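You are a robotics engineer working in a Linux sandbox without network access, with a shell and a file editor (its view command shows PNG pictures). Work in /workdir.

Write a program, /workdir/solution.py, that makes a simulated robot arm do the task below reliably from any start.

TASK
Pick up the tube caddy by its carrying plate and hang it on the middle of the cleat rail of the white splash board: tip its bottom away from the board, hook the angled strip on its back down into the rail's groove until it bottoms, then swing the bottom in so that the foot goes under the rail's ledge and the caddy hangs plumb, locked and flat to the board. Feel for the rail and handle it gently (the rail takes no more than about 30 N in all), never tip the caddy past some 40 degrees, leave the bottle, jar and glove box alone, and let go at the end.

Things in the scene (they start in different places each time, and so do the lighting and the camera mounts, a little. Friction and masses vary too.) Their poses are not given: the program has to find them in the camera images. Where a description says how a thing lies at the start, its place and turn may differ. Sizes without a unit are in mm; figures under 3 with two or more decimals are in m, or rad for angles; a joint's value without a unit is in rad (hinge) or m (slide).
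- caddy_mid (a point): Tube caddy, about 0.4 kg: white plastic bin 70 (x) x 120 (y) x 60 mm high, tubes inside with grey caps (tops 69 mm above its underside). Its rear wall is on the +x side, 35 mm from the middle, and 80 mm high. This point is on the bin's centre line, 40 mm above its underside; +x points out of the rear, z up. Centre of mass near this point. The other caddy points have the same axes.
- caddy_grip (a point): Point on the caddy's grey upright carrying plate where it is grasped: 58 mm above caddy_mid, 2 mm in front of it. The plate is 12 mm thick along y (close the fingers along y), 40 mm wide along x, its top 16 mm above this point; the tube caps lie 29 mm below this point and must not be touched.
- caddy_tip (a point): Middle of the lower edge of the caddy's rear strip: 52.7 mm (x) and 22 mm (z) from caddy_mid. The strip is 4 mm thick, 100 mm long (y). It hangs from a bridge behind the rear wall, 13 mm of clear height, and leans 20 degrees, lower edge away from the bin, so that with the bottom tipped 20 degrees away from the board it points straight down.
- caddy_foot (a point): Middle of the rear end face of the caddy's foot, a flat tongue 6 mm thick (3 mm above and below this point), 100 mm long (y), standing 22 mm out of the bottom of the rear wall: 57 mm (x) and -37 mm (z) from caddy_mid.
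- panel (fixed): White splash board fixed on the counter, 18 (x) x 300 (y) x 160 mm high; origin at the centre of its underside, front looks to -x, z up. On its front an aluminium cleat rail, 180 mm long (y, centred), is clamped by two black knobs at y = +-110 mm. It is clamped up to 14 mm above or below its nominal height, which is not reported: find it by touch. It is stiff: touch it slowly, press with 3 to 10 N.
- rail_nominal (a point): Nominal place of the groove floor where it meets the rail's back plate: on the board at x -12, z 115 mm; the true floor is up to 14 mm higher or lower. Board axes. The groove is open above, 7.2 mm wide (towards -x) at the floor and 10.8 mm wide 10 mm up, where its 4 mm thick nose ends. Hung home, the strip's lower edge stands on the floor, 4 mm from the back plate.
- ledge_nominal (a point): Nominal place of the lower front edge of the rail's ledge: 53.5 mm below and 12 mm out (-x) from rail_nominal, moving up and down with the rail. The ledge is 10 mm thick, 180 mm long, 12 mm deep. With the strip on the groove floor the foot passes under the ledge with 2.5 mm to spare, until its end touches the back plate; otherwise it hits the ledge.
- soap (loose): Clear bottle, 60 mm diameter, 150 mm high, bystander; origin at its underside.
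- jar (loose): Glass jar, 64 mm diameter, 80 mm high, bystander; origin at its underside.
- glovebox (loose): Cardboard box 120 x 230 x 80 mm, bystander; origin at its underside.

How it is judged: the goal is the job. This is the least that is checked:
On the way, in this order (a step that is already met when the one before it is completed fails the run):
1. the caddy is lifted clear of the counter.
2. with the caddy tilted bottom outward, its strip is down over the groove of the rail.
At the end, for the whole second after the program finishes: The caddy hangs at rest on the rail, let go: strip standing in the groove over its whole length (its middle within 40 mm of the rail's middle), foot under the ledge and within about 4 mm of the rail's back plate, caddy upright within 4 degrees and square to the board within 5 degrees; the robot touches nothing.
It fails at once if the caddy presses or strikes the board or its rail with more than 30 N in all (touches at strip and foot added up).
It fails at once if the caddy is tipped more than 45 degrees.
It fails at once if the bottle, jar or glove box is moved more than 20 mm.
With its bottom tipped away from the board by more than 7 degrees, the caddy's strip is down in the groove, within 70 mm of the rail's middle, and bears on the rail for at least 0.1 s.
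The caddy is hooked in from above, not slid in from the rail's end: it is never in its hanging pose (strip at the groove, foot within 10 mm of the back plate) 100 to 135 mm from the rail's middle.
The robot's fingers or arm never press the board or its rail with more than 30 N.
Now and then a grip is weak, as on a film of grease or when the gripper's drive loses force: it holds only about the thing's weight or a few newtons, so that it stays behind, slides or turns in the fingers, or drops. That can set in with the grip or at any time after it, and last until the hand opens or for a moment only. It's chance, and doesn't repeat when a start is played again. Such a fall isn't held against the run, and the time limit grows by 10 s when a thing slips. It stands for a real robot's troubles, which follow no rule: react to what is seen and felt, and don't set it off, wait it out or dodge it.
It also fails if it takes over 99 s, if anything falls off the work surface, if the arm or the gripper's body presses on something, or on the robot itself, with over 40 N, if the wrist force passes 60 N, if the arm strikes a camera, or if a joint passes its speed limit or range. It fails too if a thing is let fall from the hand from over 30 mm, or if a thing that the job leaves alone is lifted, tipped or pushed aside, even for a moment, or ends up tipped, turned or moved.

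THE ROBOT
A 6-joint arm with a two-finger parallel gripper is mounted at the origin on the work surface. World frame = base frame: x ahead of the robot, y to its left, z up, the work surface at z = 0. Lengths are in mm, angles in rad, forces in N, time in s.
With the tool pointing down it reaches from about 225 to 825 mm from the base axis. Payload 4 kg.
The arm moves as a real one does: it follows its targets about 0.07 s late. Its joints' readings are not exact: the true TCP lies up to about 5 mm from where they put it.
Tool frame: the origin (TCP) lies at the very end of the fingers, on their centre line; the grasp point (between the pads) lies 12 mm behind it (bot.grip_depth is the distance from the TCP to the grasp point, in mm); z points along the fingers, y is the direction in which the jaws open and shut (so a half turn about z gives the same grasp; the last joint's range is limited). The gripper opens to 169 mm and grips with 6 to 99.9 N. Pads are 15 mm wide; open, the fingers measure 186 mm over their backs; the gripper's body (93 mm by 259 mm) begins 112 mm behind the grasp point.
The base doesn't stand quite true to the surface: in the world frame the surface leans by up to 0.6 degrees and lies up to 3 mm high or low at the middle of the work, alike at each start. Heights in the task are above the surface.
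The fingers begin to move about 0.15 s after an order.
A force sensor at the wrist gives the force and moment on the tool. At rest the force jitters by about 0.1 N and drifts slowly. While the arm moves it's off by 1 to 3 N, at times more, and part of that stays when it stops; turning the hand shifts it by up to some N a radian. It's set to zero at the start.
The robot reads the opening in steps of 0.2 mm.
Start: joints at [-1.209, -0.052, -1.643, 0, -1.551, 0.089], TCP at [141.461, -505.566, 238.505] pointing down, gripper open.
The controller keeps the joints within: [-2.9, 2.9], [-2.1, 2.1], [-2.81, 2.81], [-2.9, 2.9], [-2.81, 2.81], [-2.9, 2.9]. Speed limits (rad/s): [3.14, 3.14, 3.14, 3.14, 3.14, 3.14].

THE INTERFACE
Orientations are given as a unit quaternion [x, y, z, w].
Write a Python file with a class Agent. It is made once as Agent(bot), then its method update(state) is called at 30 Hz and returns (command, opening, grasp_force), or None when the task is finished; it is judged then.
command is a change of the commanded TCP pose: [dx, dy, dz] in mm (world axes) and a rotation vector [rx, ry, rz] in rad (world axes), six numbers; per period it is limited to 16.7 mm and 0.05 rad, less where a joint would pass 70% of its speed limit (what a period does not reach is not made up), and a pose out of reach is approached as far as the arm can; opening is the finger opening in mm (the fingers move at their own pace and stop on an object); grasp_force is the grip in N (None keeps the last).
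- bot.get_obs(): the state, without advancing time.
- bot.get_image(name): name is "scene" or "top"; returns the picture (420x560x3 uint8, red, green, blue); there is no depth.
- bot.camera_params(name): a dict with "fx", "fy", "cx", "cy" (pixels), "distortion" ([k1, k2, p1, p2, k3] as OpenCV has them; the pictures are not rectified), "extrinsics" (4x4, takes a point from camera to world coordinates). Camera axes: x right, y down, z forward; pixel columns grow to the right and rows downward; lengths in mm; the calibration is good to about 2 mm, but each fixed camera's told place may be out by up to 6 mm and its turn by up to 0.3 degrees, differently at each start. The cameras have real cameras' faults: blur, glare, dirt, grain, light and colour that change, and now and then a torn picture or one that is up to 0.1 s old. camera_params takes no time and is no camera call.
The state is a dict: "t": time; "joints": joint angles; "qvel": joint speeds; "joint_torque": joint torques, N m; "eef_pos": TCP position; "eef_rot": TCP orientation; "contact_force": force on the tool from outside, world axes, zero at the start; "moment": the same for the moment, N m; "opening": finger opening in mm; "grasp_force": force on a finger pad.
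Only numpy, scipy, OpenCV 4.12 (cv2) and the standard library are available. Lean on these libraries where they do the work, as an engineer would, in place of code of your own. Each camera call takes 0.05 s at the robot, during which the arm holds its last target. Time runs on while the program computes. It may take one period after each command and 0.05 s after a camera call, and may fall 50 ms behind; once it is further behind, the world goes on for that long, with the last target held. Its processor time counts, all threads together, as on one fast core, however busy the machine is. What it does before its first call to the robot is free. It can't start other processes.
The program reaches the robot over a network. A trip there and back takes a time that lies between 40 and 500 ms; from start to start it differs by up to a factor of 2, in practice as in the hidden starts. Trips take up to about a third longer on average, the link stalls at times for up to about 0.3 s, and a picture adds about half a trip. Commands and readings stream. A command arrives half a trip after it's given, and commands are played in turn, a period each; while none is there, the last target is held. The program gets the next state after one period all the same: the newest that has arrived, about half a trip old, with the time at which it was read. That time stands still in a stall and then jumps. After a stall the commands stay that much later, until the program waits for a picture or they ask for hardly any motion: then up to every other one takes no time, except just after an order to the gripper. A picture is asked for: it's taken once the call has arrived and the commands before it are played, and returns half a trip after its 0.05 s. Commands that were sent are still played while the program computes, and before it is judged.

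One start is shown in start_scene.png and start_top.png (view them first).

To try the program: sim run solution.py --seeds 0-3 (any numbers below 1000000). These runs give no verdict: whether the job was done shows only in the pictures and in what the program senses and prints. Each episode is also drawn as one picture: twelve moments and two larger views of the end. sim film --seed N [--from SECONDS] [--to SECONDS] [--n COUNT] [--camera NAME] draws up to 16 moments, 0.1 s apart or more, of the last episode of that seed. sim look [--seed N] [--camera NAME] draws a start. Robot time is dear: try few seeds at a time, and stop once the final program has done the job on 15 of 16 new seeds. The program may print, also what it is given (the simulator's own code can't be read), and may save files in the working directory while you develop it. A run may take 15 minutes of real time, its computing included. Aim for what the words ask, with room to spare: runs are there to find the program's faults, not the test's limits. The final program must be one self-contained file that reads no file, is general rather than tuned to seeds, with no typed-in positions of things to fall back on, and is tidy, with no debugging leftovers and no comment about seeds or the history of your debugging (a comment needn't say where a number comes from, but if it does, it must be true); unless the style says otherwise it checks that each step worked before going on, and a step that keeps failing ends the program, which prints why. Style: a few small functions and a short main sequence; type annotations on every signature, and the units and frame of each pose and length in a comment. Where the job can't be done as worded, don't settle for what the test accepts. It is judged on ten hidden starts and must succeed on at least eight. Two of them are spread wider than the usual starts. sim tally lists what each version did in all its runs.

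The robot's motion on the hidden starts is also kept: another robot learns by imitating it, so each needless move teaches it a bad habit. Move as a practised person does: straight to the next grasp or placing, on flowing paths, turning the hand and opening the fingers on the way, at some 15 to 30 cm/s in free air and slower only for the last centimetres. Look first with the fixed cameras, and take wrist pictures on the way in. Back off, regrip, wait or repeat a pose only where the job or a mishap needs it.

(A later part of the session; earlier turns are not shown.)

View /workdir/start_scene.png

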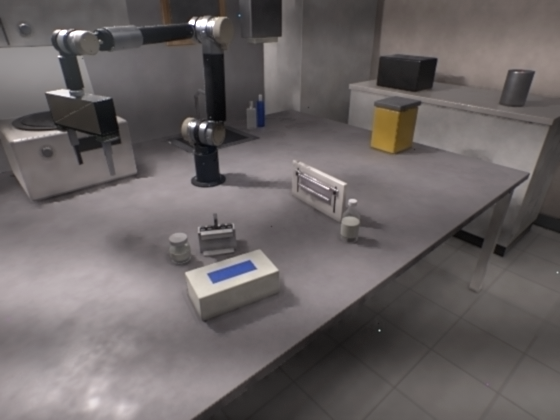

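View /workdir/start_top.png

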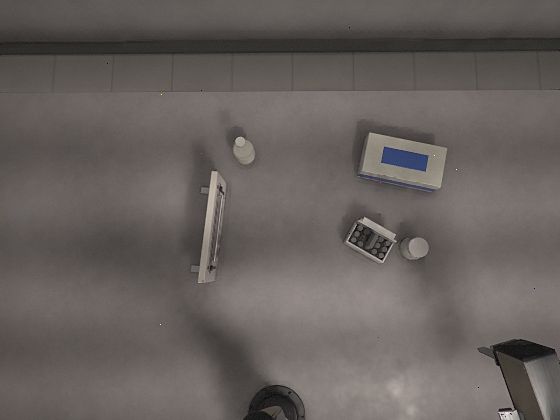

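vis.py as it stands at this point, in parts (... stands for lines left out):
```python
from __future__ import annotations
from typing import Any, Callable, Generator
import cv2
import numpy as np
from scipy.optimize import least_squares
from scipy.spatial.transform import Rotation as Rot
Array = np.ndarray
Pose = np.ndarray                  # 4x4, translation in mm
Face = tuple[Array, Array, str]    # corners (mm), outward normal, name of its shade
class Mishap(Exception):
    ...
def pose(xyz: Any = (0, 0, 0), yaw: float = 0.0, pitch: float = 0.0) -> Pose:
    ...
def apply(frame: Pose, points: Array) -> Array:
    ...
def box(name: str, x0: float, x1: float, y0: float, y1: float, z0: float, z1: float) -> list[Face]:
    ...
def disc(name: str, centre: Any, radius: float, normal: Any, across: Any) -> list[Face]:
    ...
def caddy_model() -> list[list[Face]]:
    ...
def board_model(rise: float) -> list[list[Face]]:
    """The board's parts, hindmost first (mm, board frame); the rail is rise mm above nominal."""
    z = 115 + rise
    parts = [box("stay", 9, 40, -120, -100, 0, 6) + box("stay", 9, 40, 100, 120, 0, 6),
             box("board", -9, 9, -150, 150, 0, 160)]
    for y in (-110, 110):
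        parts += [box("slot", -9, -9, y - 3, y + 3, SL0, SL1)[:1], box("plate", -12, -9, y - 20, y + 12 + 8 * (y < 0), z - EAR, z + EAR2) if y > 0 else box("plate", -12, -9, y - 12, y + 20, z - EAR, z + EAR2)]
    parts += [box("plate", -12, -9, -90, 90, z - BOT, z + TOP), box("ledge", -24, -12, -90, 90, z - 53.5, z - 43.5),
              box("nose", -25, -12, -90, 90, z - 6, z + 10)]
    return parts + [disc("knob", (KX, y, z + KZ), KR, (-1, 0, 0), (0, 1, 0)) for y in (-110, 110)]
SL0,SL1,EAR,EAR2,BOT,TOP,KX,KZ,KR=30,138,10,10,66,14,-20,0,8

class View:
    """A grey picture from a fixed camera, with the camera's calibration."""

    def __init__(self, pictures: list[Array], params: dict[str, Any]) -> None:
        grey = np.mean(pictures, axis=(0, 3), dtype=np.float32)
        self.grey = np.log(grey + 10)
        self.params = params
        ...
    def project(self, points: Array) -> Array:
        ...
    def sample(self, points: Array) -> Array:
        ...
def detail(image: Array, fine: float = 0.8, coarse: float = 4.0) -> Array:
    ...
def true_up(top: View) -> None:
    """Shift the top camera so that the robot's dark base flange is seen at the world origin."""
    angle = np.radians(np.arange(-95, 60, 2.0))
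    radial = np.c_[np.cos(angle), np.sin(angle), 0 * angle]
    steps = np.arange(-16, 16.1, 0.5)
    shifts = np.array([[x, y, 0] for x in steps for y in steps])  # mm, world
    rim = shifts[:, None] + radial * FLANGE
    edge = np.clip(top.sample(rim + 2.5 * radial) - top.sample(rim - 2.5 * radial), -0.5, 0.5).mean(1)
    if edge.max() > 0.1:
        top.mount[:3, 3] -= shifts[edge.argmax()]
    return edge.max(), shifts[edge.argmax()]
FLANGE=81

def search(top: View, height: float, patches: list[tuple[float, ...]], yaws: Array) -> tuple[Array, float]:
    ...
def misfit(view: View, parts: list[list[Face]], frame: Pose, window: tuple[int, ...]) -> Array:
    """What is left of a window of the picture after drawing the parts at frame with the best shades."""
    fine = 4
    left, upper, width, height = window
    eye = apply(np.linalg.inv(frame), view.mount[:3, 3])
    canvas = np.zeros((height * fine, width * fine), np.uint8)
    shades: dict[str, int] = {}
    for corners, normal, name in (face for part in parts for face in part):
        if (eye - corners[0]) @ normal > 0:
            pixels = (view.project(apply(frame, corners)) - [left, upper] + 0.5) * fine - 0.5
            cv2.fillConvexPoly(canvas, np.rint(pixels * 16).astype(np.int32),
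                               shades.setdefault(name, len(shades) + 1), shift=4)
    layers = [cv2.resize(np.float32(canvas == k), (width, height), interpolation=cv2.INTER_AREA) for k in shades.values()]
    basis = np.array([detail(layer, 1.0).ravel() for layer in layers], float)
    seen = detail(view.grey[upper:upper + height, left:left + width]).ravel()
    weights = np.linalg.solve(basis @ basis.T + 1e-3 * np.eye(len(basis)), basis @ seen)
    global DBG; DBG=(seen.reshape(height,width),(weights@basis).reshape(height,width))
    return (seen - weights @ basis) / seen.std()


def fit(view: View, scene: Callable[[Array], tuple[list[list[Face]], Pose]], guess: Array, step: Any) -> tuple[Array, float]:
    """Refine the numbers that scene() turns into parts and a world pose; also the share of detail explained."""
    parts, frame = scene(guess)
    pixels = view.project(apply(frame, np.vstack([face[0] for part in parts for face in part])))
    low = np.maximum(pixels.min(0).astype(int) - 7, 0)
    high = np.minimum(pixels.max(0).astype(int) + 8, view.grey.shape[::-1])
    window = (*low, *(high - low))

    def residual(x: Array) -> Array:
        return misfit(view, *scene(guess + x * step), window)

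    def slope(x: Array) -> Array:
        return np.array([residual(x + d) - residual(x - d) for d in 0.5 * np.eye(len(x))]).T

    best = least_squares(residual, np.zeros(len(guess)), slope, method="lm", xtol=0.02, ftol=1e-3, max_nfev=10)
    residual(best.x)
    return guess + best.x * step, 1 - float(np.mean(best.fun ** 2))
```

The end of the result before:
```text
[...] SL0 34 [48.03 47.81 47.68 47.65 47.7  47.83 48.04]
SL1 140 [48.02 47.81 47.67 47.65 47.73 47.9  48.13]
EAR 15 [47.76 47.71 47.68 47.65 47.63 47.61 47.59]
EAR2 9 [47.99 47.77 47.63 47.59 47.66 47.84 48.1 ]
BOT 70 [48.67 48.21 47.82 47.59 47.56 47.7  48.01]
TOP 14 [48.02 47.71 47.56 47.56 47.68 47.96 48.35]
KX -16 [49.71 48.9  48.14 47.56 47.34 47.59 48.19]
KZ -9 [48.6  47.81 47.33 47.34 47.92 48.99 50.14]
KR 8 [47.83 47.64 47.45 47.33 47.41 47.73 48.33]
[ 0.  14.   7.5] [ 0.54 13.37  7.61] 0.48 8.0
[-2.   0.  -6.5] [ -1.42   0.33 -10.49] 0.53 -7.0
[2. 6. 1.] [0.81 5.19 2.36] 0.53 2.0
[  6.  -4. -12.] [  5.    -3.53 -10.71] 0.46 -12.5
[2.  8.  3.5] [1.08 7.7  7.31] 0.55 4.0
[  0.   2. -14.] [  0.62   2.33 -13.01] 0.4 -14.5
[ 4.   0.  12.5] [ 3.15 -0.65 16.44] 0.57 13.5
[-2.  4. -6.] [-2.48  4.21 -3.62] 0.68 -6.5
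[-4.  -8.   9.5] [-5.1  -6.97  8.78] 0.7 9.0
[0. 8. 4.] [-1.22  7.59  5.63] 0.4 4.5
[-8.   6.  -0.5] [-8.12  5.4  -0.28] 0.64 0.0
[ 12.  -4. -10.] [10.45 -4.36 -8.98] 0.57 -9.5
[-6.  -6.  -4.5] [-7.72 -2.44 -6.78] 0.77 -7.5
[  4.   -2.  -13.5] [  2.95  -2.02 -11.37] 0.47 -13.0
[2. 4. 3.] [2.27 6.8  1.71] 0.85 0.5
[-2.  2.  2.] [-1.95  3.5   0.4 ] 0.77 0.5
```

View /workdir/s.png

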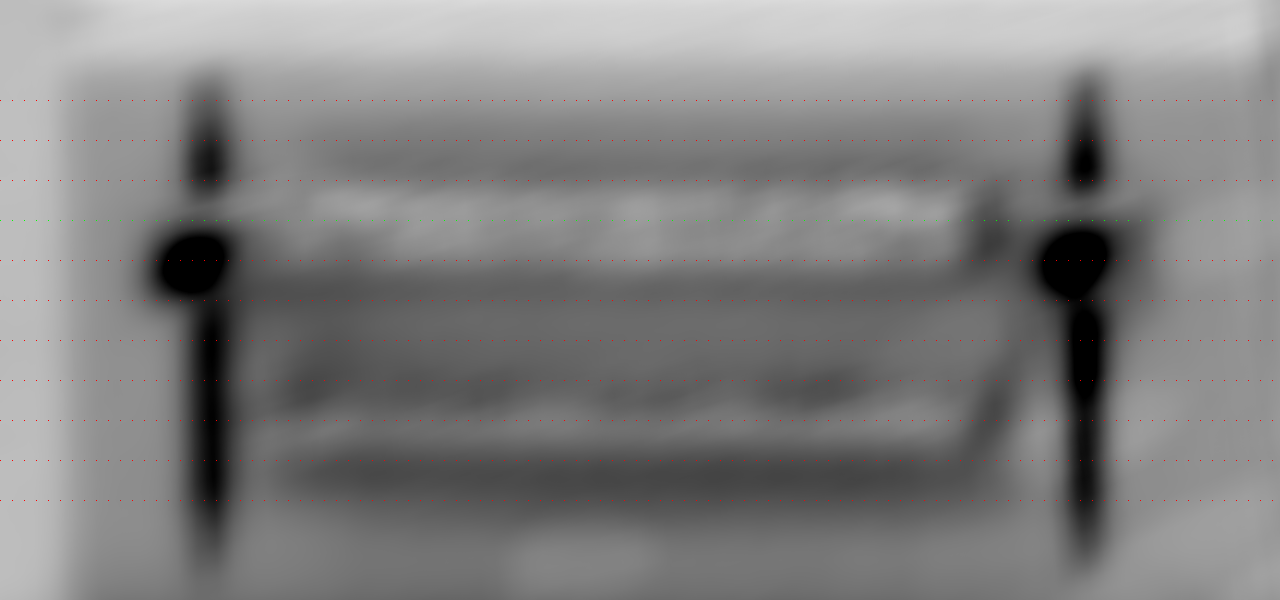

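```bash
cd /workdir; python3 - <<'E'
s=open('vis.py').read()
a=s.index("    for y in (-110, 110):\n        parts +=");b=s.index("class View")
s=s[:a]+'''    parts += [box("slot", -9, -9, y - 3, y + 3, 34, 140)[:1] for y in (-110, 110)]
    parts += [box("plate", -12, -9, -122, 122, z - 15, z + 8), box("plate", -12, -9, -90, 90, z - 68, z + 14),
              box("ledge", -24, -12, -90, 90, z - 53.5, z - 43.5), box("nose", -25, -12, -90, 90, z - 6, z + 10)]
    return parts + [disc("knob", (-18, y, z - 7), 8, (-1, 0, 0), (0, 1, 0)) for y in (-110, 110)]


'''+s[b:]
s=s.replace("    return edge.max(), shifts[edge.argmax()]\nFLANGE=81\n","\n").replace("radial * FLANGE","radial * 81")
s=s.replace("    global DBG; DBG=(seen.reshape(height,width),(weights@basis).reshape(height,width))\n","").replace("    residual(best.x)\n","")
s+='''

def find_caddy(top: View) -> Pose:
    """World pose of caddy_mid, standing on the counter."""
    pattern = [(-36, 36, 61, 1), (-32, 32, 57, -1), (32, 54, 50, 1)]
    guess, _ = search(top, 65, pattern, np.radians(np.arange(0, 360, 10)))
    parts = caddy_model()
    (x, y, yaw), explained = fit(top, lambda v: (parts, pose((v[0], v[1], 40), v[2])), guess, (2, 2, 0.03))
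    if explained < 0.45:
        raise Mishap("no upright caddy is seen on the counter")
    return pose((x, y, 40), yaw)


def find_board(top: View) -> Pose:
    """World pose of the board's origin."""
    guess, _ = search(top, 160, [(-9, 9, 150, 1)], np.radians(np.arange(30, 150, 3)))
    parts = board_model(0)
    (x, y, yaw), explained = fit(top, lambda v: (parts, pose((v[0], v[1], 0), v[2])), guess, (2, 2, 0.015))
    if explained < 0.35:
        raise Mishap("the board is not seen")
    return pose((x, y, 0), yaw)


def front(view: View, board: Pose, x: float, ys: Array, zs: Array) -> Array:
    y, z = np.meshgrid(ys, zs)
    return view.sample(apply(board, np.dstack([np.full_like(y, x), y, z])))


def knob_rise(view: View, board: Pose) -> float:
    rises = np.arange(-18, 18.1, 0.5)
    ys = np.add.outer([-110, 110], [-7.0, -5, 5, 7]).ravel()
    darkness = cv2.GaussianBlur(front(view, board, -20, ys, 110 + rises).mean(1), (1, 25), 4)
    return float(rises[darkness.argmin()])


def find_rise(view: View, board: Pose) -> float:
    ys, zs = np.arange(-200, 201, 2.0), np.arange(-20, 211, 2.0)
    y, z = np.meshgrid(ys[15:-15], zs[15:-15])
    pattern = 0.5 * ((abs(y) < 150) & (abs(z - 165) < 5)) - ((abs(abs(y) - 110) < 4) & (abs(z - 86) < 54))
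    match = cv2.matchTemplate(detail(front(view, board, -9, ys, zs), 1, 6), detail(np.float32(pattern), 1, 6), cv2.TM_CCORR)
    shift = 2.0 * (np.array(cv2.minMaxLoc(match)[3]) - 15)
    guess = np.r_[shift, knob_rise(view, board @ pose((0, *shift)))]
    best, _ = fit(view, lambda v: (board_model(v[2]), board @ pose((0, v[0], v[1]))), guess, (4, 4, 4))
    return knob_rise(view, board @ pose((0, *best[:2])))
'''
open('vis.py','w').write(s)
E
cat > ex.txt <<'E'

import pickle
from scipy.interpolate import BPoly
DT=1/30
TIP=np.array([52.7,0,22]);GRIP=np.array([-2,0,58.])
class Agent:
    def __init__(s,bot):
        s.bot=bot;s.g=s.main();s.log=[];s.open=169;s.force=99;s.ph='';s.imgs=[]
    def update(s,st):
        s.st=st
        try: c=next(s.g)
        except StopIteration:
            pickle.dump(dict(log=s.log,B=s.B,hold=s.hold,rise=s.rise,imgs=s.imgs),open('/workdir/log.pkl','wb'));return None
        s.log.append((dict(st),s.T.copy(),s.ph));return c,s.open,s.force
    def go(s,T):
        c=np.r_[T[:3,3]-s.T[:3,3],Rot.from_matrix(T[:3,:3]@s.T[:3,:3].T).as_rotvec()];s.T=T;return c
    def wait(s,n):
        for _ in range(n): yield np.zeros(6)
    def path(s,pts,f,speed=250):
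        c=BPoly(np.array(pts,float)[:,None],[0,1]);u=np.linspace(0,1,200);P=c(u);d=np.diff(P,axis=0)
        L=np.r_[0,np.cumsum(np.hypot(np.linalg.norm(d[:,:3],axis=1)/speed,np.linalg.norm(d[:,3:],axis=1)/1.3))]
        n=int((L[-1]*1.5+.2)/DT)
        for k in range(1,n+1):
            x=k/n;yield s.go(f(c(np.interp((3*x*x-2*x**3)*L[-1],L,u))))
    def main(s):
        b=s.bot;top=View([b.get_image('top')],b.camera_params('top'));sc=View([b.get_image('scene')],b.camera_params('scene'))
        true_up(top);C=find_caddy(top);B=s.B=find_board(top);rise=s.rise=find_rise(sc,B)
        s.T=np.eye(4);s.T[:3,:3]=Rot.from_quat(s.st['eef_rot']).as_matrix();s.T[:3,3]=s.st['eef_pos']
        yawof=lambda T:np.arctan2(T[1,0],T[0,0]);wrap=lambda a:(a+np.pi)%(2*np.pi)-np.pi
        az=lambda T:np.arctan2(T[1,3],T[0,3])
        opts=[]
        for fl in(0,np.pi):
            qg=wrap(az(C)-yawof(C)-fl);qh=wrap(az(B)-yawof(B)-fl)
            opts.append((abs(qg-qh)+.5*abs(qg)+10*(max(abs(qg),abs(qh))>2.7),fl,qg,qh))
        _,fl,qg,qh=min(opts);print(opts,rise,B[:3,3],C[:3,3])
        s.hold=H=pose(GRIP-TIP-[0,0,b.grip_depth],fl)@np.diag([1,-1,-1,1.])
        f=lambda v:pose(v[:3],v[3],v[4])@H
        T0=s.T@np.linalg.inv(H);y0=yawof(T0);yg=y0+(az(C)-qg)-(s.st['joints'][0]-s.st['joints'][5]);yg+=wrap(yawof(C)-yg)
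        ft=lambda v:pose(v[:3],v[3])@pose(-H[:3,3])@H
        g=(C@pose(TIP)@H)[:3,3];p0=s.T[:3,3]
        s.open=48;s.ph='reach'
        yield from s.path([[*p0,y0],[*g[:2],240,yg],[*g[:2],240,yg],[*g[:2],170,yg],[*g,yg]],ft)
        s.ph='close';yield from s.wait(4);s.open=0;yield from s.wait(40)
        t0=apply(C,TIP);yh=yg+(az(B)-qh)-(az(C)-qg);yh+=wrap(yawof(B)-yh);tl=np.radians(20)
        w=lambda x,z,t:np.r_[apply(B,np.array([x,0,115+rise+z])),yh,t]
        s.ph='carry';a=w(-36,20,tl);m=w(-110,20,tl);m[2]=190
        yield from s.path([[*t0,yg,0],[*t0[:2],190,yg,0],[*t0[:2],200,yg,0],m,w(-80,20,tl),a],f)
        s.ph='rest';yield from s.wait(25)
        F=lambda:s.st['contact_force']@B[:3,:3]
        F0=F();x,z=-36,20;s.ph='in'
        while (F()-F0)[0]>-3 and x<5: x+=4*DT;yield s.go(f(w(x,z,tl)))
        s.ph='w';yield from s.wait(25)
        s.ph='back'
        while (F()-F0)[0]<-1.5: x-=2*DT;yield s.go(f(w(x,z,tl)))
        for k in range(10): x-=.15;yield s.go(f(w(x,z,tl)))
        s.ph='w';yield from s.wait(20);F0=F();s.ph='down'
        while (F()-F0)[2]<4 and z>-15: z-=4*DT;yield s.go(f(w(x,z,tl)))
        s.ph='w';yield from s.wait(30);s.ph='swing'
        for k in range(170):
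            e=F()-F0;z+=np.clip((e[2]-5)*.15,-2,2)*DT;x+=np.clip(e[0]*.15,-2,2)*DT
            if np.linalg.norm(e)<14: tl=max(tl-np.radians(5)*DT,0)
            yield s.go(f(w(x,z,tl)))
        s.ph='open';s.open=40;yield from s.wait(30);s.ph='up'
        yield from s.path([w(x,z,tl),w(x,z+70,tl)],f);yield from s.wait(10)
E
cat vis.py ex.txt > ex.py; sim run ex.py --seeds 4-4
cat > pl.py <<'E'
import pickle,numpy as np,sys
from scipy.spatial.transform import Rotation as R
np.set_printoptions(precision=2,suppress=True,linewidth=220)
d=pickle.load(open(sys.argv[1],'rb'));B=d['B'];Bi=np.linalg.inv(B);Hi=np.linalg.inv(d['hold'])
def tip(T):
    M=Bi@T@Hi;return np.r_[M[0,3],M[2,3]-115-d['rise'],np.degrees(np.arctan2(M[0,2],M[2,2]))]
for k,(st,T,ph) in enumerate(d['log']):
    if k%int(sys.argv[2]) or (len(sys.argv)>3 and not float(sys.argv[3])<st['t']<float(sys.argv[4])): continue
    M=np.eye(4);M[:3,:3]=R.from_quat(st['eef_rot']).as_matrix();M[:3,3]=st['eef_pos']
    print(k,'%.2f'%st['t'],ph,tip(T),tip(M),st['contact_force']@B[:3,:3],st['moment']@B[:3,:3]*1000//1,'%.1f %.0f'%(st['opening'],st['grasp_force']))
E
python3 pl.py log.pkl 5
```

```text
seed 4: ran (37.51 s, 0.46 s of it while the program computed)
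  peaks (forces smoothed over 0.04 s; joint_speed as a share of its limit): {'wrist_N': 9.78, 'joint_speed': 0.25}
  printed:
    [(np.float64(0.7779796409198111), 0, np.float64(-1.2495486644378124), np.float64(-1.0963433557369076)), (np.float64(1.099227303276895), 3.141592653589793, np.float64(1.892043989151981), np.float64(2.0452492978528856))] 4.0 [509.01562154 211.70271645   0.        ] [4.85178422e+02 3.54522586e-01 4.00000000e+01]
seed 4 drawn, picture: /workdir/pics/film_17_4.png
1 run
0 0.00 reach [-795.23   93.49    0.  ] [-795.24   93.4    -0.15] [0. 0. 0.] [-2. -2.  8.] 169.2 0
5 1.34 reach [-792.73   93.5     0.  ] [-795.27   93.44   -0.15] [ 0.06 -0.01 -0.06] [0. 4. 1.] 169.2 0
10 1.47 reach [-786.84   93.53    0.  ] [-795.27   93.44   -0.15] [0.11 0.   0.01] [ 0. -3.  3.] 169.2 0
15 1.67 reach [-777.71   93.58    0.  ] [-795.75   95.2     0.11] [-0.25 -0.01  0.32] [-11.  25.  -8.] 164.9 0
20 1.84 reach [-765.5    93.64    0.  ] [-791.39   95.62    0.2 ] [-0.04 -0.47  0.08] [ 2. -1.  4.] 125.2 0
25 1.98 reach [-750.36   93.72    0.  ] [-784.53   95.5     0.23] [ 0.06 -0.42  0.4 ] [ -3.   1. -10.] 89.5 0
30 2.19 reach [-732.36   93.8     0.  ] [-770.4    95.46    0.23] [-0.29 -0.01  0.27] [-6. -1. -5.] 49.7 0
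35 2.36 reach [-711.71   93.89    0.  ] [-755.75   95.45    0.21] [-0.7  -0.5  -0.23] [-15.   0.  -6.] 48.0 0
40 2.52 reach [-688.52   93.99    0.  ] [-739.4    95.48    0.2 ] [-0.45 -0.12  0.35] [-6. -5. -7.] 48.0 0
45 2.67 reach [-662.99   94.08    0.  ] [-720.67   95.56    0.21] [-0.15 -0.46  0.71] [-12.  -2.  -5.] 48.0 0
50 2.86 reach [-635.3    94.17    0.  ] [-696.13   95.67    0.22] [-0.75 -0.33 -0.72] [-8.  0. -9.] 48.0 0
55 2.99 reach [-605.72   94.23    0.  ] [-676.46   95.77    0.23] [ 0.65 -0.49 -0.22] [-12.   4.   1.] 48.0 0
60 3.16 reach [-574.5    94.26    0.  ] [-649.88   95.91    0.24] [-0.5  -0.6   0.72] [-17.  -7.   1.] 48.0 0
65 3.34 reach [-541.97   94.23    0.  ] [-618.31   96.04    0.25] [-0.74 -1.27  0.24] [-19.   3.  -3.] 48.0 0
70 3.52 reach [-508.44   94.14    0.  ] [-584.64   96.11    0.26] [-0.18  0.22  0.15] [-10.  -1.  -3.] 48.0 0
75 3.69 reach [-474.29   93.93    0.  ] [-552.53   96.14    0.27] [-0.53 -0.2  -0.08] [-7.  3.  3.] 48.0 0
80 3.86 reach [-439.89   93.59    0.  ] [-519.27   96.09    0.27] [-0.48 -0.39  0.39] [-25.  -8.  -3.] 48.0 0
85 3.97 reach [-405.62   93.04    0.  ] [-497.2    96.01    0.27] [-1.26 -0.62 -0.9 ] [-31.  -3.   6.] 48.0 0
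90 4.19 reach [-371.87   92.23    0.  ] [-450.73   95.65    0.26] [-1.49 -0.87 -0.42] [-30.  -9.  15.] 48.0 0
95 4.36 reach [-338.98   91.04    0.  ] [-438.53   95.48    0.29] [-4.98  1.2  -1.36] [129. 388.  -1.] 48.0 0
100 4.51 reach [-307.29   89.35    0.  ] [-409.2    94.91    0.2 ] [ 1.08 -1.94 -0.25] [ -74. -106.   14.] 48.0 0
105 4.68 reach [-277.12   86.93    0.  ] [-373.9    92.29    0.17] [-0.58 -1.64 -0.59] [-39. -17.  12.] 48.0 0
110 4.86 reach [-248.74   83.42    0.  ] [-339.21   90.95    0.18] [ 1.22 -1.78  1.59] [-43. -29.  11.] 48.0 0
115 5.02 reach [-222.48   78.2     0.  ] [-309.33   89.38    0.19] [ 0.15 -1.25 -0.24] [-49. -32.  14.] 48.0 0
120 5.17 reach [-198.84   70.      0.  ] [-280.78   87.17    0.19] [ 0.61 -1.07  0.09] [-47. -23.  11.] 48.0 0
125 5.33 reach [-179.2    56.24    0.  ] [-255.2    84.24    0.2 ] [ 0.13 -0.95  0.31] [-38. -30.  12.] 48.0 0
130 5.53 reach [-167.11   34.85    0.  ] [-223.71   78.26    0.2 ] [ 0.43 -1.13 -1.15] [-42. -28.  12.] 48.0 0
135 5.67 reach [-162.79   11.27    0.  ] [-203.59   71.63    0.2 ] [-0.09 -1.69  0.85] [-61. -19.  17.] 48.0 0
140 5.85 reach [-161.67   -9.83    0.  ] [-181.24   58.16    0.14] [ 0.34 -0.1  -0.35] [-16. -52.  20.] 48.0 0
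145 6.03 reach [-161.43  -27.46    0.  ] [-167.63   37.65    0.01] [ 0.6  -1.54  0.34] [-73. -81.  19.] 48.0 0
150 6.19 reach [-161.4   -41.25    0.  ] [-163.34   13.12   -0.01] [ 1.05 -0.65  0.06] [-48. -40.  13.] 48.0 0
155 6.34 reach [-161.39  -50.91    0.  ] [-162.37   -6.35   -0.02] [ 0.54 -0.6  -0.54] [-35. -30.  21.] 48.0 0
160 6.53 reach [-161.39  -56.13    0.  ] [-162.06  -25.95   -0.03] [ 0.67 -1.57 -0.21] [-32. -27.  10.] 48.0 0
165 6.67 close [-161.39  -57.      0.  ] [-161.95  -38.51   -0.04] [ 0.3  -1.34 -0.24] [-40. -29.  12.] 48.0 0
170 6.84 close [-161.39  -57.      0.  ] [-161.89  -48.54   -0.04] [ 0.77 -1.42 -0.33] [-38. -20.  10.] 48.0 0
175 7.02 close [-161.39  -57.      0.  ] [-161.86  -54.33   -0.04] [ 0.52 -1.41 -0.16] [-32. -22.  12.] 48.0 0
180 7.19 close [-161.39  -57.      0.  ] [-161.82  -55.37   -0.04] [ 0.46 -1.22  0.19] [-47. -22.  11.] 48.0 0
185 7.36 close [-161.39  -57.      0.  ] [-161.82  -55.37   -0.04] [ 0.51 -1.23  0.13] [-33. -17.  11.] 28.6 0
190 7.48 close [-161.39  -57.      0.  ] [-162.04  -55.44   -0.05] [ 0.65 -1.01  0.15] [   2. -115.   10.] 11.3 99
195 7.69 close [-161.39  -57.      0.  ] [-162.05  -55.45   -0.05] [ 0.28 -1.28 -0.14] [-16. -51.  14.] 11.3 99
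200 7.83 close [-161.39  -57.      0.  ] [-162.04  -55.45   -0.05] [ 0.28 -1.21 -0.18] [ -9. -56.  11.] 11.3 99
205 8.01 close [-161.39  -57.      0.  ] [-162.04  -55.45   -0.05] [ 0.31 -1.15 -0.16] [ -9. -50.  18.] 11.3 99
210 8.18 carry [-161.39  -54.56    0.  ] [-162.04  -55.44   -0.05] [ 0.34 -1.04 -0.21] [-15. -56.  12.] 11.3 99
215 8.36 carry [-161.38  -40.79    0.  ] [-162.03  -55.45   -0.05] [ 0.46 -1.15 -0.2 ] [-14. -57.  12.] 11.3 99
220 8.51 carry [-161.22  -17.19    0.06] [-162.04  -55.44   -0.05] [ 0.51 -2.26 -1.64] [-213.  -77.   15.] 11.3 99
225 8.66 carry [-160.1    13.5     0.47] [-162.58  -48.17    0.04] [ 0.03 -0.73 -5.54] [100.  62.  17.] 11.3 99
230 8.80 carry [-154.01   46.82    2.54] [-161.68  -29.32   -0.03] [ 0.73 -1.99 -4.91] [-44.  27.  12.] 11.3 99
235 9.03 carry [-133.52   61.2     8.66] [-160.28   11.12    0.23] [ 0.68 -1.01 -5.1 ] [-22.   4.   8.] 11.3 99
240 9.19 carry [-107.96   52.37   14.57] [-156.68   45.34    2.17] [-1.53  0.29 -3.38] [ 17. 167.   4.] 11.3 99
245 9.35 carry [-82.78  37.6   18.26] [-138.73   64.49    7.35] [-0.22 -0.77 -0.54] [  46. -193.   13.] 11.3 99
250 9.53 carry [-59.81  25.4   19.75] [-108.47   56.72   13.49] [ 3.11 -1.29 -3.63] [    4. -1037.     4.] 11.3 99
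255 9.68 carry [-42.58  20.45  19.99] [-85.37  43.08  17.13] [ 0.99 -1.41 -3.62] [ -43. -956.   31.] 11.3 99
260 9.84 carry [-36.  20.  20.] [-64.64  30.86  19.02] [ 0.31 -1.33 -4.2 ] [ -40. -984.   38.] 11.3 99
265 9.97 rest [-36.  20.  20.] [-49.11  24.06  19.61] [ 0.8  -0.81 -4.52] [   -7. -1139.    31.] 11.3 99
270 10.19 rest [-36.  20.  20.] [-36.34  21.9   19.83] [ 1.87 -1.04 -4.35] [  -23. -1164.    31.] 11.3 99
275 10.35 rest [-36.  20.  20.] [-36.27  21.87  19.89] [ 0.78 -1.09 -4.49] [   -5. -1048.    25.] 11.3 99
280 10.49 rest [-36.  20.  20.] [-36.3   21.84  19.89] [ 0.55 -1.03 -4.36] [  -23. -1050.    29.] 11.3 99
285 10.63 rest [-36.  20.  20.] [-36.33  21.78  19.9 ] [ 0.67 -0.91 -4.45] [  -23. -1044.    26.] 11.3 99
290 10.84 in [-35.33  20.    20.  ] [-36.34  21.73  19.91] [ 0.63 -1.   -4.33] [  -18. -1041.    22.] 11.3 99
295 11.02 in [-34.67  20.    20.  ] [-36.36  21.71  19.91] [ 0.81 -1.06 -4.27] [  -21. -1042.    20.] 11.3 99
300 11.18 in [-34.  20.  20.] [-36.29  21.38  19.94] [ 0.69 -1.   -4.42] [   -4. -1049.    20.] 11.3 99
305 11.34 in [-33.33  20.    20.  ] [-35.54  21.5   19.94] [ 0.77 -0.78 -4.4 ] [  -22. -1039.    26.] 11.3 99
310 11.52 in [-32.67  20.    20.  ] [-34.75  21.62  19.94] [ 0.92 -1.07 -4.57] [  -18. -1040.    17.] 11.3 99
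315 11.69 in [-32.  20.  20.] [-34.14  21.67  19.95] [ 0.72 -1.12 -4.53] [  -18. -1034.    32.] 11.3 99
320 11.84 in [-31.33  20.    20.  ] [-33.22  21.64  19.93] [ 0.67 -1.2  -4.45] [  -20. -1047.    34.] 11.3 99
325 12.01 in [-30.67  20.    20.  ] [-32.63  21.6   19.92] [ 0.61 -1.3  -4.41] [  -34. -1048.    36.] 11.3 99
330 12.19 in [-30.  20.  20.] [-31.8   21.6   19.91] [ 0.99 -1.19 -4.54] [  -27. -1056.    19.] 11.3 99
335 12.30 in [-29.33  20.    20.  ] [-31.35  21.59  19.91] [ 0.68 -1.13 -4.62] [  -26. -1054.    30.] 11.3 99
340 12.53 in [-28.67  20.    20.  ] [-30.44  21.59  19.91] [ 0.83 -1.31 -4.49] [  -23. -1057.    30.] 11.3 99
345 12.66 in [-28.  20.  20.] [-29.94  21.61  19.91] [ 0.96 -1.18 -4.41] [  -25. -1050.    27.] 11.3 99
350 12.85 in [-27.33  20.    20.  ] [-29.    21.58  19.91] [ 0.79 -1.09 -4.41] [  -17. -1061.    28.] 11.3 99
355 13.01 in [-26.67  20.    20.  ] [-28.42  21.59  19.91] [ 0.68 -1.15 -4.28] [  -20. -1045.    24.] 11.3 99
360 13.18 in [-26.  20.  20.] [-27.78  21.59  19.91] [ 0.71 -1.15 -4.6 ] [  -19. -1043.    31.] 11.3 99
365 13.35 in [-25.33  20.    20.  ] [-27.1   21.58  19.91] [ 0.84 -0.91 -4.19] [  -18. -1049.    29.] 11.3 99
370 13.53 in [-24.67  20.    20.  ] [-26.4   21.59  19.91] [ 0.72 -1.07 -4.32] [  -20. -1045.    20.] 11.3 99
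375 13.68 in [-24.  20.  20.] [-25.79  21.58  19.91] [ 1.04 -0.95 -4.36] [  -21. -1051.    30.] 11.3 99
380 13.86 in [-23.33  20.    20.  ] [-25.1   21.59  19.91] [ 0.62 -1.3  -4.56] [  -23. -1046.    30.] 11.3 99
385 14.00 in [-22.67  20.    20.  ] [-24.6   21.59  19.91] [ 0.84 -1.2  -4.33] [  -26. -1034.    34.] 11.3 99
390 14.16 in [-22.  20.  20.] [-23.86  21.58  19.91] [ 0.77 -1.35 -4.42] [  -21. -1048.    32.] 11.3 99
395 14.32 in [-21.33  20.    20.  ] [-23.19  21.59  19.91] [ 0.68 -1.06 -4.61] [  -22. -1045.    32.] 11.3 99
400 14.52 in [-20.67  20.    20.  ] [-22.43  21.58  19.91] [ 0.71 -1.14 -4.27] [  -18. -1052.    28.] 11.3 99
405 14.68 in [-20.  20.  20.] [-21.76  21.58  19.91] [ 0.9  -1.15 -4.46] [  -22. -1049.    38.] 11.3 99
410 14.85 in [-19.33  20.    20.  ] [-21.1   21.58  19.91] [ 0.53 -1.15 -4.36] [  -25. -1057.    32.] 11.3 99
415 15.02 in [-18.67  20.    20.  ] [-20.37  21.58  19.91] [ 0.54 -1.13 -4.58] [  -23. -1051.    23.] 11.3 99
420 15.18 in [-18.  20.  20.] [-19.74  21.59  19.91] [ 0.44 -1.05 -4.66] [  -25. -1050.    32.] 11.3 99
425 15.36 in [-17.33  20.    20.  ] [-19.1   21.59  19.91] [ 0.44 -1.22 -4.6 ] [  -17. -1040.    29.] 11.3 99
430 15.51 in [-16.67  20.    20.  ] [-18.5   21.58  19.91] [ 0.57 -1.11 -4.59] [  -16. -1043.    29.] 11.3 99
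435 15.68 in [-16.  20.  20.] [-17.79  21.58  19.91] [ 0.53 -1.13 -4.29] [  -18. -1038.    24.] 11.3 99
440 15.86 in [-15.33  20.    20.  ] [-16.96  21.59  19.91] [ 0.51 -1.04 -4.22] [  -30. -1055.    26.] 11.3 99
445 15.98 in [-14.67  20.    20.  ] [-16.51  21.58  19.91] [ 0.59 -1.02 -4.49] [  -23. -1046.    39.] 11.3 99
450 16.18 in [-14.  20.  20.] [-15.77  21.58  19.91] [ 0.82 -0.77 -4.45] [  -12. -1063.    23.] 11.3 99
455 16.33 in [-13.33  20.    20.  ] [-15.4   21.59  19.91] [ 0.47 -0.94 -4.58] [  -11. -1033.    17.] 11.3 99
460 16.52 in [-12.67  20.    20.  ] [-14.61  21.58  19.91] [ 0.54 -0.99 -4.37] [  -20. -1045.    30.] 11.3 99
465 16.69 in [-12.  20.  20.] [-13.95  21.58  19.91] [ 0.62 -1.13 -4.34] [  -19. -1049.    31.] 11.3 99
470 16.85 in [-11.33  20.    20.  ] [-13.32  21.58  19.91] [ 0.64 -1.04 -4.41] [  -16. -1051.    21.] 11.3 99
475 17.01 in [-10.67  20.    20.  ] [-12.69  21.58  19.91] [ 0.58 -1.02 -4.37] [  -20. -1044.    24.] 11.3 99
480 17.19 in [-10.  20.  20.] [-11.98  21.59  19.91] [ 0.53 -1.   -4.36] [  -5. -988.   10.] 11.3 99
485 17.35 in [-9.33 20.   20.  ] [-11.93  21.59  19.93] [ 0.47 -1.07 -4.29] [ -12. -984.   20.] 11.3 99
490 17.52 in [-8.67 20.   20.  ] [-11.87  21.59  19.91] [-0.13 -1.64 -4.51] [-119. -761.   59.] 11.3 99
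495 17.69 w [-8.4 20.  20. ] [-11.68  21.61  20.  ] [-3.92 -2.42 -4.1 ] [-334.  251.  144.] 11.3 99
500 17.86 w [-8.4 20.  20. ] [-11.61  21.67  20.09] [-5.6  -2.47 -3.96] [-383.  692.  152.] 11.3 99
505 18.02 w [-8.4 20.  20. ] [-11.59  21.7   20.15] [-6.23 -2.51 -3.9 ] [-385.  861.  154.] 11.3 99
510 18.17 w [-8.4 20.  20. ] [-11.59  21.71  20.15] [-6.14 -2.53 -3.92] [-390.  853.  153.] 11.3 99
515 18.36 w [-8.4 20.  20. ] [-11.59  21.71  20.15] [-6.17 -2.54 -4.01] [-382.  853.  153.] 11.3 99
520 18.52 back [-8.6 20.  20. ] [-11.59  21.7   20.15] [-6.33 -2.45 -4.  ] [-382.  854.  159.] 11.3 99
525 18.68 back [-8.93 20.   20.  ] [-11.6   21.71  20.15] [-6.21 -2.49 -3.87] [-380.  860.  163.] 11.3 99
530 18.84 back [-9.27 20.   20.  ] [-11.6   21.7   20.15] [-6.17 -2.47 -3.91] [-385.  851.  159.] 11.3 99
535 19.02 back [-9.6 20.  20. ] [-11.59  21.7   20.15] [-6.06 -2.46 -3.95] [-379.  861.  161.] 11.3 99
540 19.13 back [-9.93 20.   20.  ] [-11.6   21.71  20.15] [-6.01 -2.37 -4.21] [-361.  821.  150.] 11.3 99
545 19.36 back [-10.27  20.    20.  ] [-11.6   21.7   20.15] [-6.02 -2.39 -4.14] [-368.  806.  144.] 11.3 99
550 19.51 back [-10.6  20.   20. ] [-11.61  21.71  20.15] [-5.96 -2.26 -4.1 ] [-343.  789.  142.] 11.3 99
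555 19.69 back [-10.93  20.    20.  ] [-11.61  21.7   20.15] [-6.02 -2.3  -4.11] [-340.  762.  130.] 11.3 99
560 19.81 back [-11.27  20.    20.  ] [-11.63  21.69  20.15] [-5.15 -1.94 -4.39] [-255.  577.  108.] 11.3 99
565 20.01 back [-11.6  20.   20. ] [-11.67  21.68  20.14] [-4.17 -1.67 -4.75] [-167.  271.   82.] 11.3 99
570 20.15 back [-11.93  20.    20.  ] [-11.67  21.72  20.12] [-3.31 -0.83 -5.28] [46. 43.  3.] 11.3 99
575 20.33 back [-12.27  20.    20.  ] [-11.68  21.66  19.98] [-2.92 -1.12 -5.02] [-21. -63. -10.] 11.3 99
580 20.52 back [-12.6  20.   20. ] [-11.73  21.66  19.88] [-1.69 -1.37 -5.1 ] [ -52. -376.   -8.] 11.3 99
585 20.68 back [-13.1  20.   20. ] [-11.8   21.75  19.83] [-0.58 -1.2  -4.66] [ -52. -671.  -10.] 11.3 99
590 20.81 back [-13.85  20.    20.  ] [-11.93  21.76  19.81] [ 0.33 -1.12 -4.5 ] [ -38. -929.   14.] 11.3 99
595 21.02 w [-14.3  20.   20. ] [-12.46  21.62  19.82] [ 0.85 -0.67 -4.44] [  -15. -1049.    26.] 11.3 99
600 21.18 w [-14.3  20.   20. ] [-13.03  21.51  19.83] [ 0.95 -0.73 -4.28] [   -4. -1026.    23.] 11.3 99
605 21.32 w [-14.3  20.   20. ] [-13.53  21.44  19.84] [ 0.74 -0.89 -4.19] [    2. -1033.    18.] 11.3 99
610 21.52 w [-14.3  20.   20. ] [-14.02  21.43  19.84] [ 0.97 -0.83 -4.49] [    0. -1068.    19.] 11.3 99
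615 21.69 down [-14.3   19.73  20.  ] [-14.43  21.53  19.88] [ 0.9  -0.93 -4.19] [  -22. -1038.    30.] 11.3 99
620 21.82 down [-14.3   19.07  20.  ] [-14.56  21.56  19.89] [ 0.91 -0.98 -4.22] [  -21. -1044.    28.] 11.3 99
625 22.02 down [-14.3  18.4  20. ] [-14.66  21.35  19.9 ] [ 1.28 -1.25 -4.18] [  -12. -1052.    20.] 11.3 99
630 22.13 down [-14.3   17.73  20.  ] [-14.66  20.99  19.89] [ 0.94 -0.97 -4.31] [  -19. -1044.    32.] 11.3 99
635 22.36 down [-14.3   17.07  20.  ] [-14.63  20.42  19.88] [ 0.99 -1.28 -4.31] [  -28. -1055.    31.] 11.3 99
640 22.49 down [-14.3  16.4  20. ] [-14.61  20.01  19.87] [ 1.03 -1.05 -4.23] [  -18. -1047.    35.] 11.3 99
645 22.69 down [-14.3   15.73  20.  ] [-14.65  19.43  19.87] [ 0.81 -1.11 -4.53] [  -24. -1054.    32.] 11.3 99
650 22.86 down [-14.3   15.07  20.  ] [-14.63  18.93  19.87] [ 0.71 -0.98 -4.37] [   -9. -1043.    31.] 11.3 99
655 22.97 down [-14.3  14.4  20. ] [-14.66  18.31  19.88] [ 0.71 -1.27 -4.47] [  -16. -1040.    30.] 11.3 99
660 23.19 down [-14.3   13.73  20.  ] [-14.71  17.01  19.9 ] [ 0.83 -1.02 -4.34] [  -16. -1040.    31.] 11.3 99
665 23.34 down [-14.3   13.07  20.  ] [-14.72  16.3   19.91] [ 0.69 -0.98 -4.32] [  -10. -1038.    22.] 11.3 99
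670 23.52 down [-14.3  12.4  20. ] [-14.73  15.57  19.92] [ 0.66 -1.09 -4.29] [  -16. -1040.    27.] 11.3 99
675 23.69 down [-14.3   11.73  20.  ] [-14.73  14.86  19.92] [ 0.55 -0.95 -4.46] [  -15. -1051.    22.] 11.3 99
680 23.86 down [-14.3   11.07  20.  ] [-14.73  14.2   19.92] [ 0.65 -1.05 -4.37] [  -20. -1048.    26.] 11.3 99
685 24.01 down [-14.3  10.4  20. ] [-14.73  13.6   19.92] [ 0.88 -0.83 -4.32] [   -9. -1038.    21.] 11.3 99
690 24.19 down [-14.3    9.73  20.  ] [-14.73  12.87  19.92] [ 0.71 -1.16 -4.33] [  -17. -1037.    19.] 11.3 99
695 24.32 down [-14.3    9.07  20.  ] [-14.73  12.34  19.92] [ 0.76 -1.09 -4.38] [  -15. -1047.    18.] 11.3 99
700 24.52 down [-14.3   8.4  20. ] [-14.73  11.53  19.92] [ 0.78 -0.91 -4.44] [  -14. -1048.    31.] 11.3 99
705 24.64 down [-14.3    7.73  20.  ] [-14.74  11.07  19.92] [ 0.87 -1.   -4.39] [  -18. -1041.    28.] 11.3 99
710 24.86 down [-14.3    7.07  20.  ] [-14.74  10.2   19.92] [ 0.66 -0.97 -4.33] [  -15. -1047.    26.] 11.3 99
715 25.01 down [-14.3   6.4  20. ] [-14.74   9.6   19.92] [ 0.58 -0.92 -4.39] [  -14. -1048.    22.] 11.3 99
720 25.17 down [-14.3    5.73  20.  ] [-14.74   8.97  19.92] [ 0.75 -0.98 -4.43] [  -16. -1057.    32.] 11.3 99
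725 25.31 down [-14.3    5.07  20.  ] [-14.74   8.4   19.92] [ 0.75 -0.94 -4.48] [  -15. -1051.    17.] 11.3 99
730 25.51 down [-14.3   4.4  20. ] [-14.74   7.61  19.92] [ 0.51 -0.98 -4.56] [  -20. -1043.    24.] 11.3 99
735 25.68 down [-14.3    3.73  20.  ] [-14.73   6.93  19.92] [ 0.72 -1.21 -4.6 ] [  -22. -1059.    32.] 11.3 99
740 25.83 down [-14.3    3.07  20.  ] [-14.73   6.3   19.92] [ 0.72 -1.23 -4.53] [  -21. -1041.    35.] 11.3 99
745 25.98 down [-14.3   2.4  20. ] [-14.74   5.69  19.92] [ 0.89 -1.08 -4.19] [  -10. -1051.    32.] 11.3 99
750 26.18 down [-14.3    1.73  20.  ] [-14.74   4.9   19.92] [ 0.82 -1.27 -4.35] [  -19. -1059.    32.] 11.3 99
755 26.35 down [-14.3    1.07  20.  ] [-14.74   4.31  19.92] [ 0.95 -1.02 -4.62] [  -12. -1047.    32.] 11.3 99
760 26.51 down [-14.3   0.4  20. ] [-14.74   3.67  19.92] [ 0.87 -0.84 -4.45] [  -18. -1050.    26.] 11.3 99
765 26.68 down [-14.3   -0.27  20.  ] [-14.74   2.97  19.92] [ 0.9  -1.1  -4.41] [  -13. -1051.    29.] 11.3 99
770 26.86 down [-14.3   -0.93  20.  ] [-14.73   2.27  19.92] [ 0.82 -1.   -4.37] [  -11. -1053.    33.] 11.3 99
775 27.02 down [-14.3  -1.6  20. ] [-14.74   1.6   19.92] [ 0.78 -0.8  -4.47] [  -19. -1049.    23.] 11.3 99
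780 27.18 down [-14.3   -2.27  20.  ] [-14.75   1.04  19.92] [ 1.08 -1.   -3.65] [  -19. -1004.    23.] 11.3 99
785 27.36 w [-14.3  -2.8  20. ] [-14.81   0.87  19.91] [ 0.54 -0.75  0.05] [  81. -742.   -9.] 11.3 99
790 27.52 w [-14.3  -2.8  20. ] [-15.02   0.69  19.92] [-0.07  0.14  4.36] [ 303. -381.  -13.] 11.3 99
795 27.66 w [-14.3  -2.8  20. ] [-15.18   0.54  19.92] [-0.18  0.45  7.37] [ 367. -213.   -7.] 11.3 99
800 27.82 w [-14.3  -2.8  20. ] [-15.22   0.5   19.92] [-0.23  0.28  7.74] [ 353. -213.   -6.] 11.3 99
805 27.98 w [-14.3  -2.8  20. ] [-15.22   0.51  19.92] [-0.1   0.3   7.54] [ 364. -210.    0.] 11.3 99
810 28.19 w [-14.3  -2.8  20. ] [-15.22   0.51  19.92] [-0.17  0.23  7.6 ] [ 353. -218.  -15.] 11.3 99
815 28.32 swing [-14.31  -2.77  19.83] [-15.21   0.51  19.92] [-0.23  0.28  7.52] [ 365. -207.   -2.] 11.3 99
820 28.50 swing [-14.34  -2.59  19.  ] [-15.21   0.51  19.92] [-0.21  0.15  7.6 ] [ 354. -209.    4.] 11.3 99
825 28.68 swing [-14.37  -2.41  18.33] [-15.29   0.44  19.92] [-0.35 -0.25  9.91] [234. -51.  39.] 11.3 99
830 28.86 swing [-14.39  -2.18  18.  ] [-15.37   0.37  19.31] [ 0.32 -0.07  9.69] [ 296. -193.  -37.] 11.3 99
835 29.02 swing [-14.41  -1.97  17.5 ] [-15.37   0.39  18.54] [0.84 0.66 8.83] [ 424. -447.  -53.] 11.3 99
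840 29.18 swing [-14.42  -1.77  16.67] [-15.34   0.42  18.17] [0.56 0.21 8.83] [ 376. -341.  -48.] 11.3 99
845 29.34 swing [-14.45  -1.57  15.83] [-15.23   0.51  17.75] [-0.26 -0.06  8.07] [ 251. -164.  -15.] 11.3 99
850 29.52 swing [-14.48  -1.4   15.  ] [-15.23   0.51  16.86] [-0.3   0.11  7.49] [ 303. -272.  -29.] 11.3 99
855 29.68 swing [-14.51  -1.23  14.17] [-15.2    0.55  16.02] [-0.17 -0.02  7.15] [ 300. -295.  -18.] 11.3 99
860 29.85 swing [-14.54  -1.07  13.33] [-15.18   0.58  15.17] [-0.09 -0.21  6.97] [ 284. -302.   -4.] 11.3 99
865 30.02 swing [-14.57  -0.92  12.5 ] [-15.17   0.6   14.36] [-0.09  0.04  6.93] [ 293. -334.   -7.] 11.3 99
870 30.18 swing [-14.59  -0.78  11.67] [-15.12   0.66  13.74] [-0.08 -0.09  6.37] [ 247. -261.    6.] 11.3 99
875 30.32 swing [-14.61  -0.64  10.83] [-15.12   0.68  12.98] [0.42 0.04 5.55] [ 287. -350.   -5.] 11.3 99
880 30.50 swing [-14.63  -0.53  10.  ] [-15.11   0.72  12.1 ] [ 0.31 -0.02  5.39] [ 272. -350.    3.] 11.3 99
885 30.67 swing [-14.65  -0.41   9.17] [-15.09   0.76  11.26] [ 0.39 -0.11  5.23] [ 253. -359.   18.] 11.3 99
890 30.86 swing [-14.68  -0.3    8.33] [-15.07   0.79  10.29] [ 0.3  -0.06  5.07] [ 230. -349.   23.] 11.3 99
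895 30.99 swing [-14.7  -0.2   7.5] [-15.05   0.83   9.57] [0.08 0.1  4.39] [ 225. -329.   42.] 11.3 99
900 31.17 swing [-14.73  -0.12   6.67] [-15.01   0.92   8.61] [ 0.01 -0.4   3.86] [ 216. -348.   73.] 11.3 99
905 31.34 swing [-14.75  -0.05   5.83] [-14.95   1.01   7.69] [ 0.45 -0.82  2.71] [  94. -421.   60.] 11.3 99
910 31.52 swing [-14.76  -0.02   5.  ] [-14.9    1.12   6.77] [ 0.47 -1.2   1.52] [ -22. -451.   59.] 11.3 99
915 31.69 swing [-14.77  -0.02   4.17] [-14.87   1.21   5.93] [ 0.8  -1.44  0.79] [-118. -460.   40.] 11.3 99
920 31.86 swing [-14.77  -0.03   3.33] [-14.86   1.29   5.11] [ 0.78 -1.62 -0.11] [-132. -454.   21.] 11.3 99
925 31.97 swing [-14.78  -0.05   2.5 ] [-14.88   1.32   4.56] [ 0.94 -1.55 -0.34] [-124. -486.   21.] 11.3 99
930 32.19 swing [-14.77  -0.09   1.67] [-14.95   1.37   3.43] [ 1.45 -1.13 -0.95] [ -43. -530.    9.] 11.3 99
935 32.33 swing [-14.76  -0.13   0.83] [-14.99   1.4    2.76] [ 1.79 -1.17 -1.04] [   0. -548.    8.] 11.3 99
940 32.50 swing [-14.74  -0.18   0.  ] [-15.13   1.43   1.9 ] [ 1.29 -0.73 -1.23] [   3. -498.   11.] 11.3 99
945 32.67 swing [-14.73  -0.22   0.  ] [-15.19   1.46   1.07] [ 1.58 -0.9  -0.68] [  57. -441.   14.] 11.3 99
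950 32.86 swing [-14.72  -0.24   0.  ] [-15.26   1.49   0.16] [ 1.16 -0.16 -0.06] [ 123. -293.   -5.] 11.3 99
955 33.02 swing [-14.73  -0.26   0.  ] [-15.55   1.5   -0.07] [ 0.36 -0.95  0.08] [  20. -129.   16.] 11.3 99
960 33.19 swing [-14.75  -0.28   0.  ] [-15.56   1.49  -0.07] [ 0.35 -0.92 -0.01] [  32. -143.   15.] 11.3 99
965 33.36 swing [-14.77  -0.29   0.  ] [-15.56   1.49  -0.07] [ 0.33 -1.    0.06] [  26. -152.   13.] 11.3 99
970 33.52 swing [-14.79  -0.31   0.  ] [-15.57   1.49  -0.08] [ 0.29 -0.84  0.1 ] [  23. -145.   20.] 11.3 99
975 33.69 swing [-14.81  -0.32   0.  ] [-15.58   1.46  -0.08] [ 0.29 -0.91  0.76] [  19. -153.   19.] 11.3 99
980 33.84 swing [-14.83  -0.32   0.  ] [-15.59   1.45  -0.08] [ 0.3  -0.99  0.92] [  38. -145.    9.] 11.3 99
985 33.84 open [-14.84  -0.31   0.  ] [-15.59   1.45  -0.08] [ 0.3  -0.99  0.92] [  38. -145.    9.] 11.3 99
990 34.19 open [-14.84  -0.31   0.  ] [-15.6    1.43  -0.08] [ 0.18 -0.95  1.3 ] [  20. -159.   16.] 11.3 99
995 34.36 open [-14.84  -0.31   0.  ] [-15.61   1.41  -0.08] [ 0.25 -0.98  1.54] [  11. -131.   14.] 11.3 99
1000 34.50 open [-14.84  -0.31   0.  ] [-15.56   1.34  -0.1 ] [ 0.49 -1.12  0.13] [-33. -45.  12.] 14.2 0
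1005 34.67 open [-14.84  -0.31   0.  ] [-15.29   1.13  -0.1 ] [ 0.42 -1.1   0.13] [-37. -13.  17.] 38.4 0
1010 34.80 open [-14.84  -0.31   0.  ] [-15.2    1.13  -0.1 ] [ 0.6  -1.02  0.01] [-25. -24.  12.] 39.9 0
1015 35.01 up [-14.84   0.31   0.  ] [-15.16   1.12  -0.1 ] [ 0.35 -1.11 -0.07] [-31. -19.   5.] 39.9 0
1020 35.17 up [-14.84  17.83   0.  ] [-15.15   1.13  -0.1 ] [ 0.56 -1.11 -0.04] [-33. -20.  11.] 39.9 0
1025 35.33 up [-14.84  46.16   0.  ] [-15.15   1.13  -0.1 ] [ 0.39 -1.05 -0.04] [-33. -14.  11.] 39.9 0
1030 35.50 up [-14.84  67.29   0.  ] [-15.77  10.38  -0.01] [ 0.89 -1.15 -1.18] [-29. -22.  12.] 39.9 0
1035 35.67 up [-14.84  69.69   0.  ] [-15.3   40.91  -0.07] [ 1.2  -1.68 -0.1 ] [-35. -33.  11.] 39.9 0
1040 35.84 up [-14.84  69.69   0.  ] [-14.8   65.71  -0.14] [ 0.42 -1.26  1.38] [-27. -16.   8.] 39.9 0
```

View /workdir/pics/film_17_4.png

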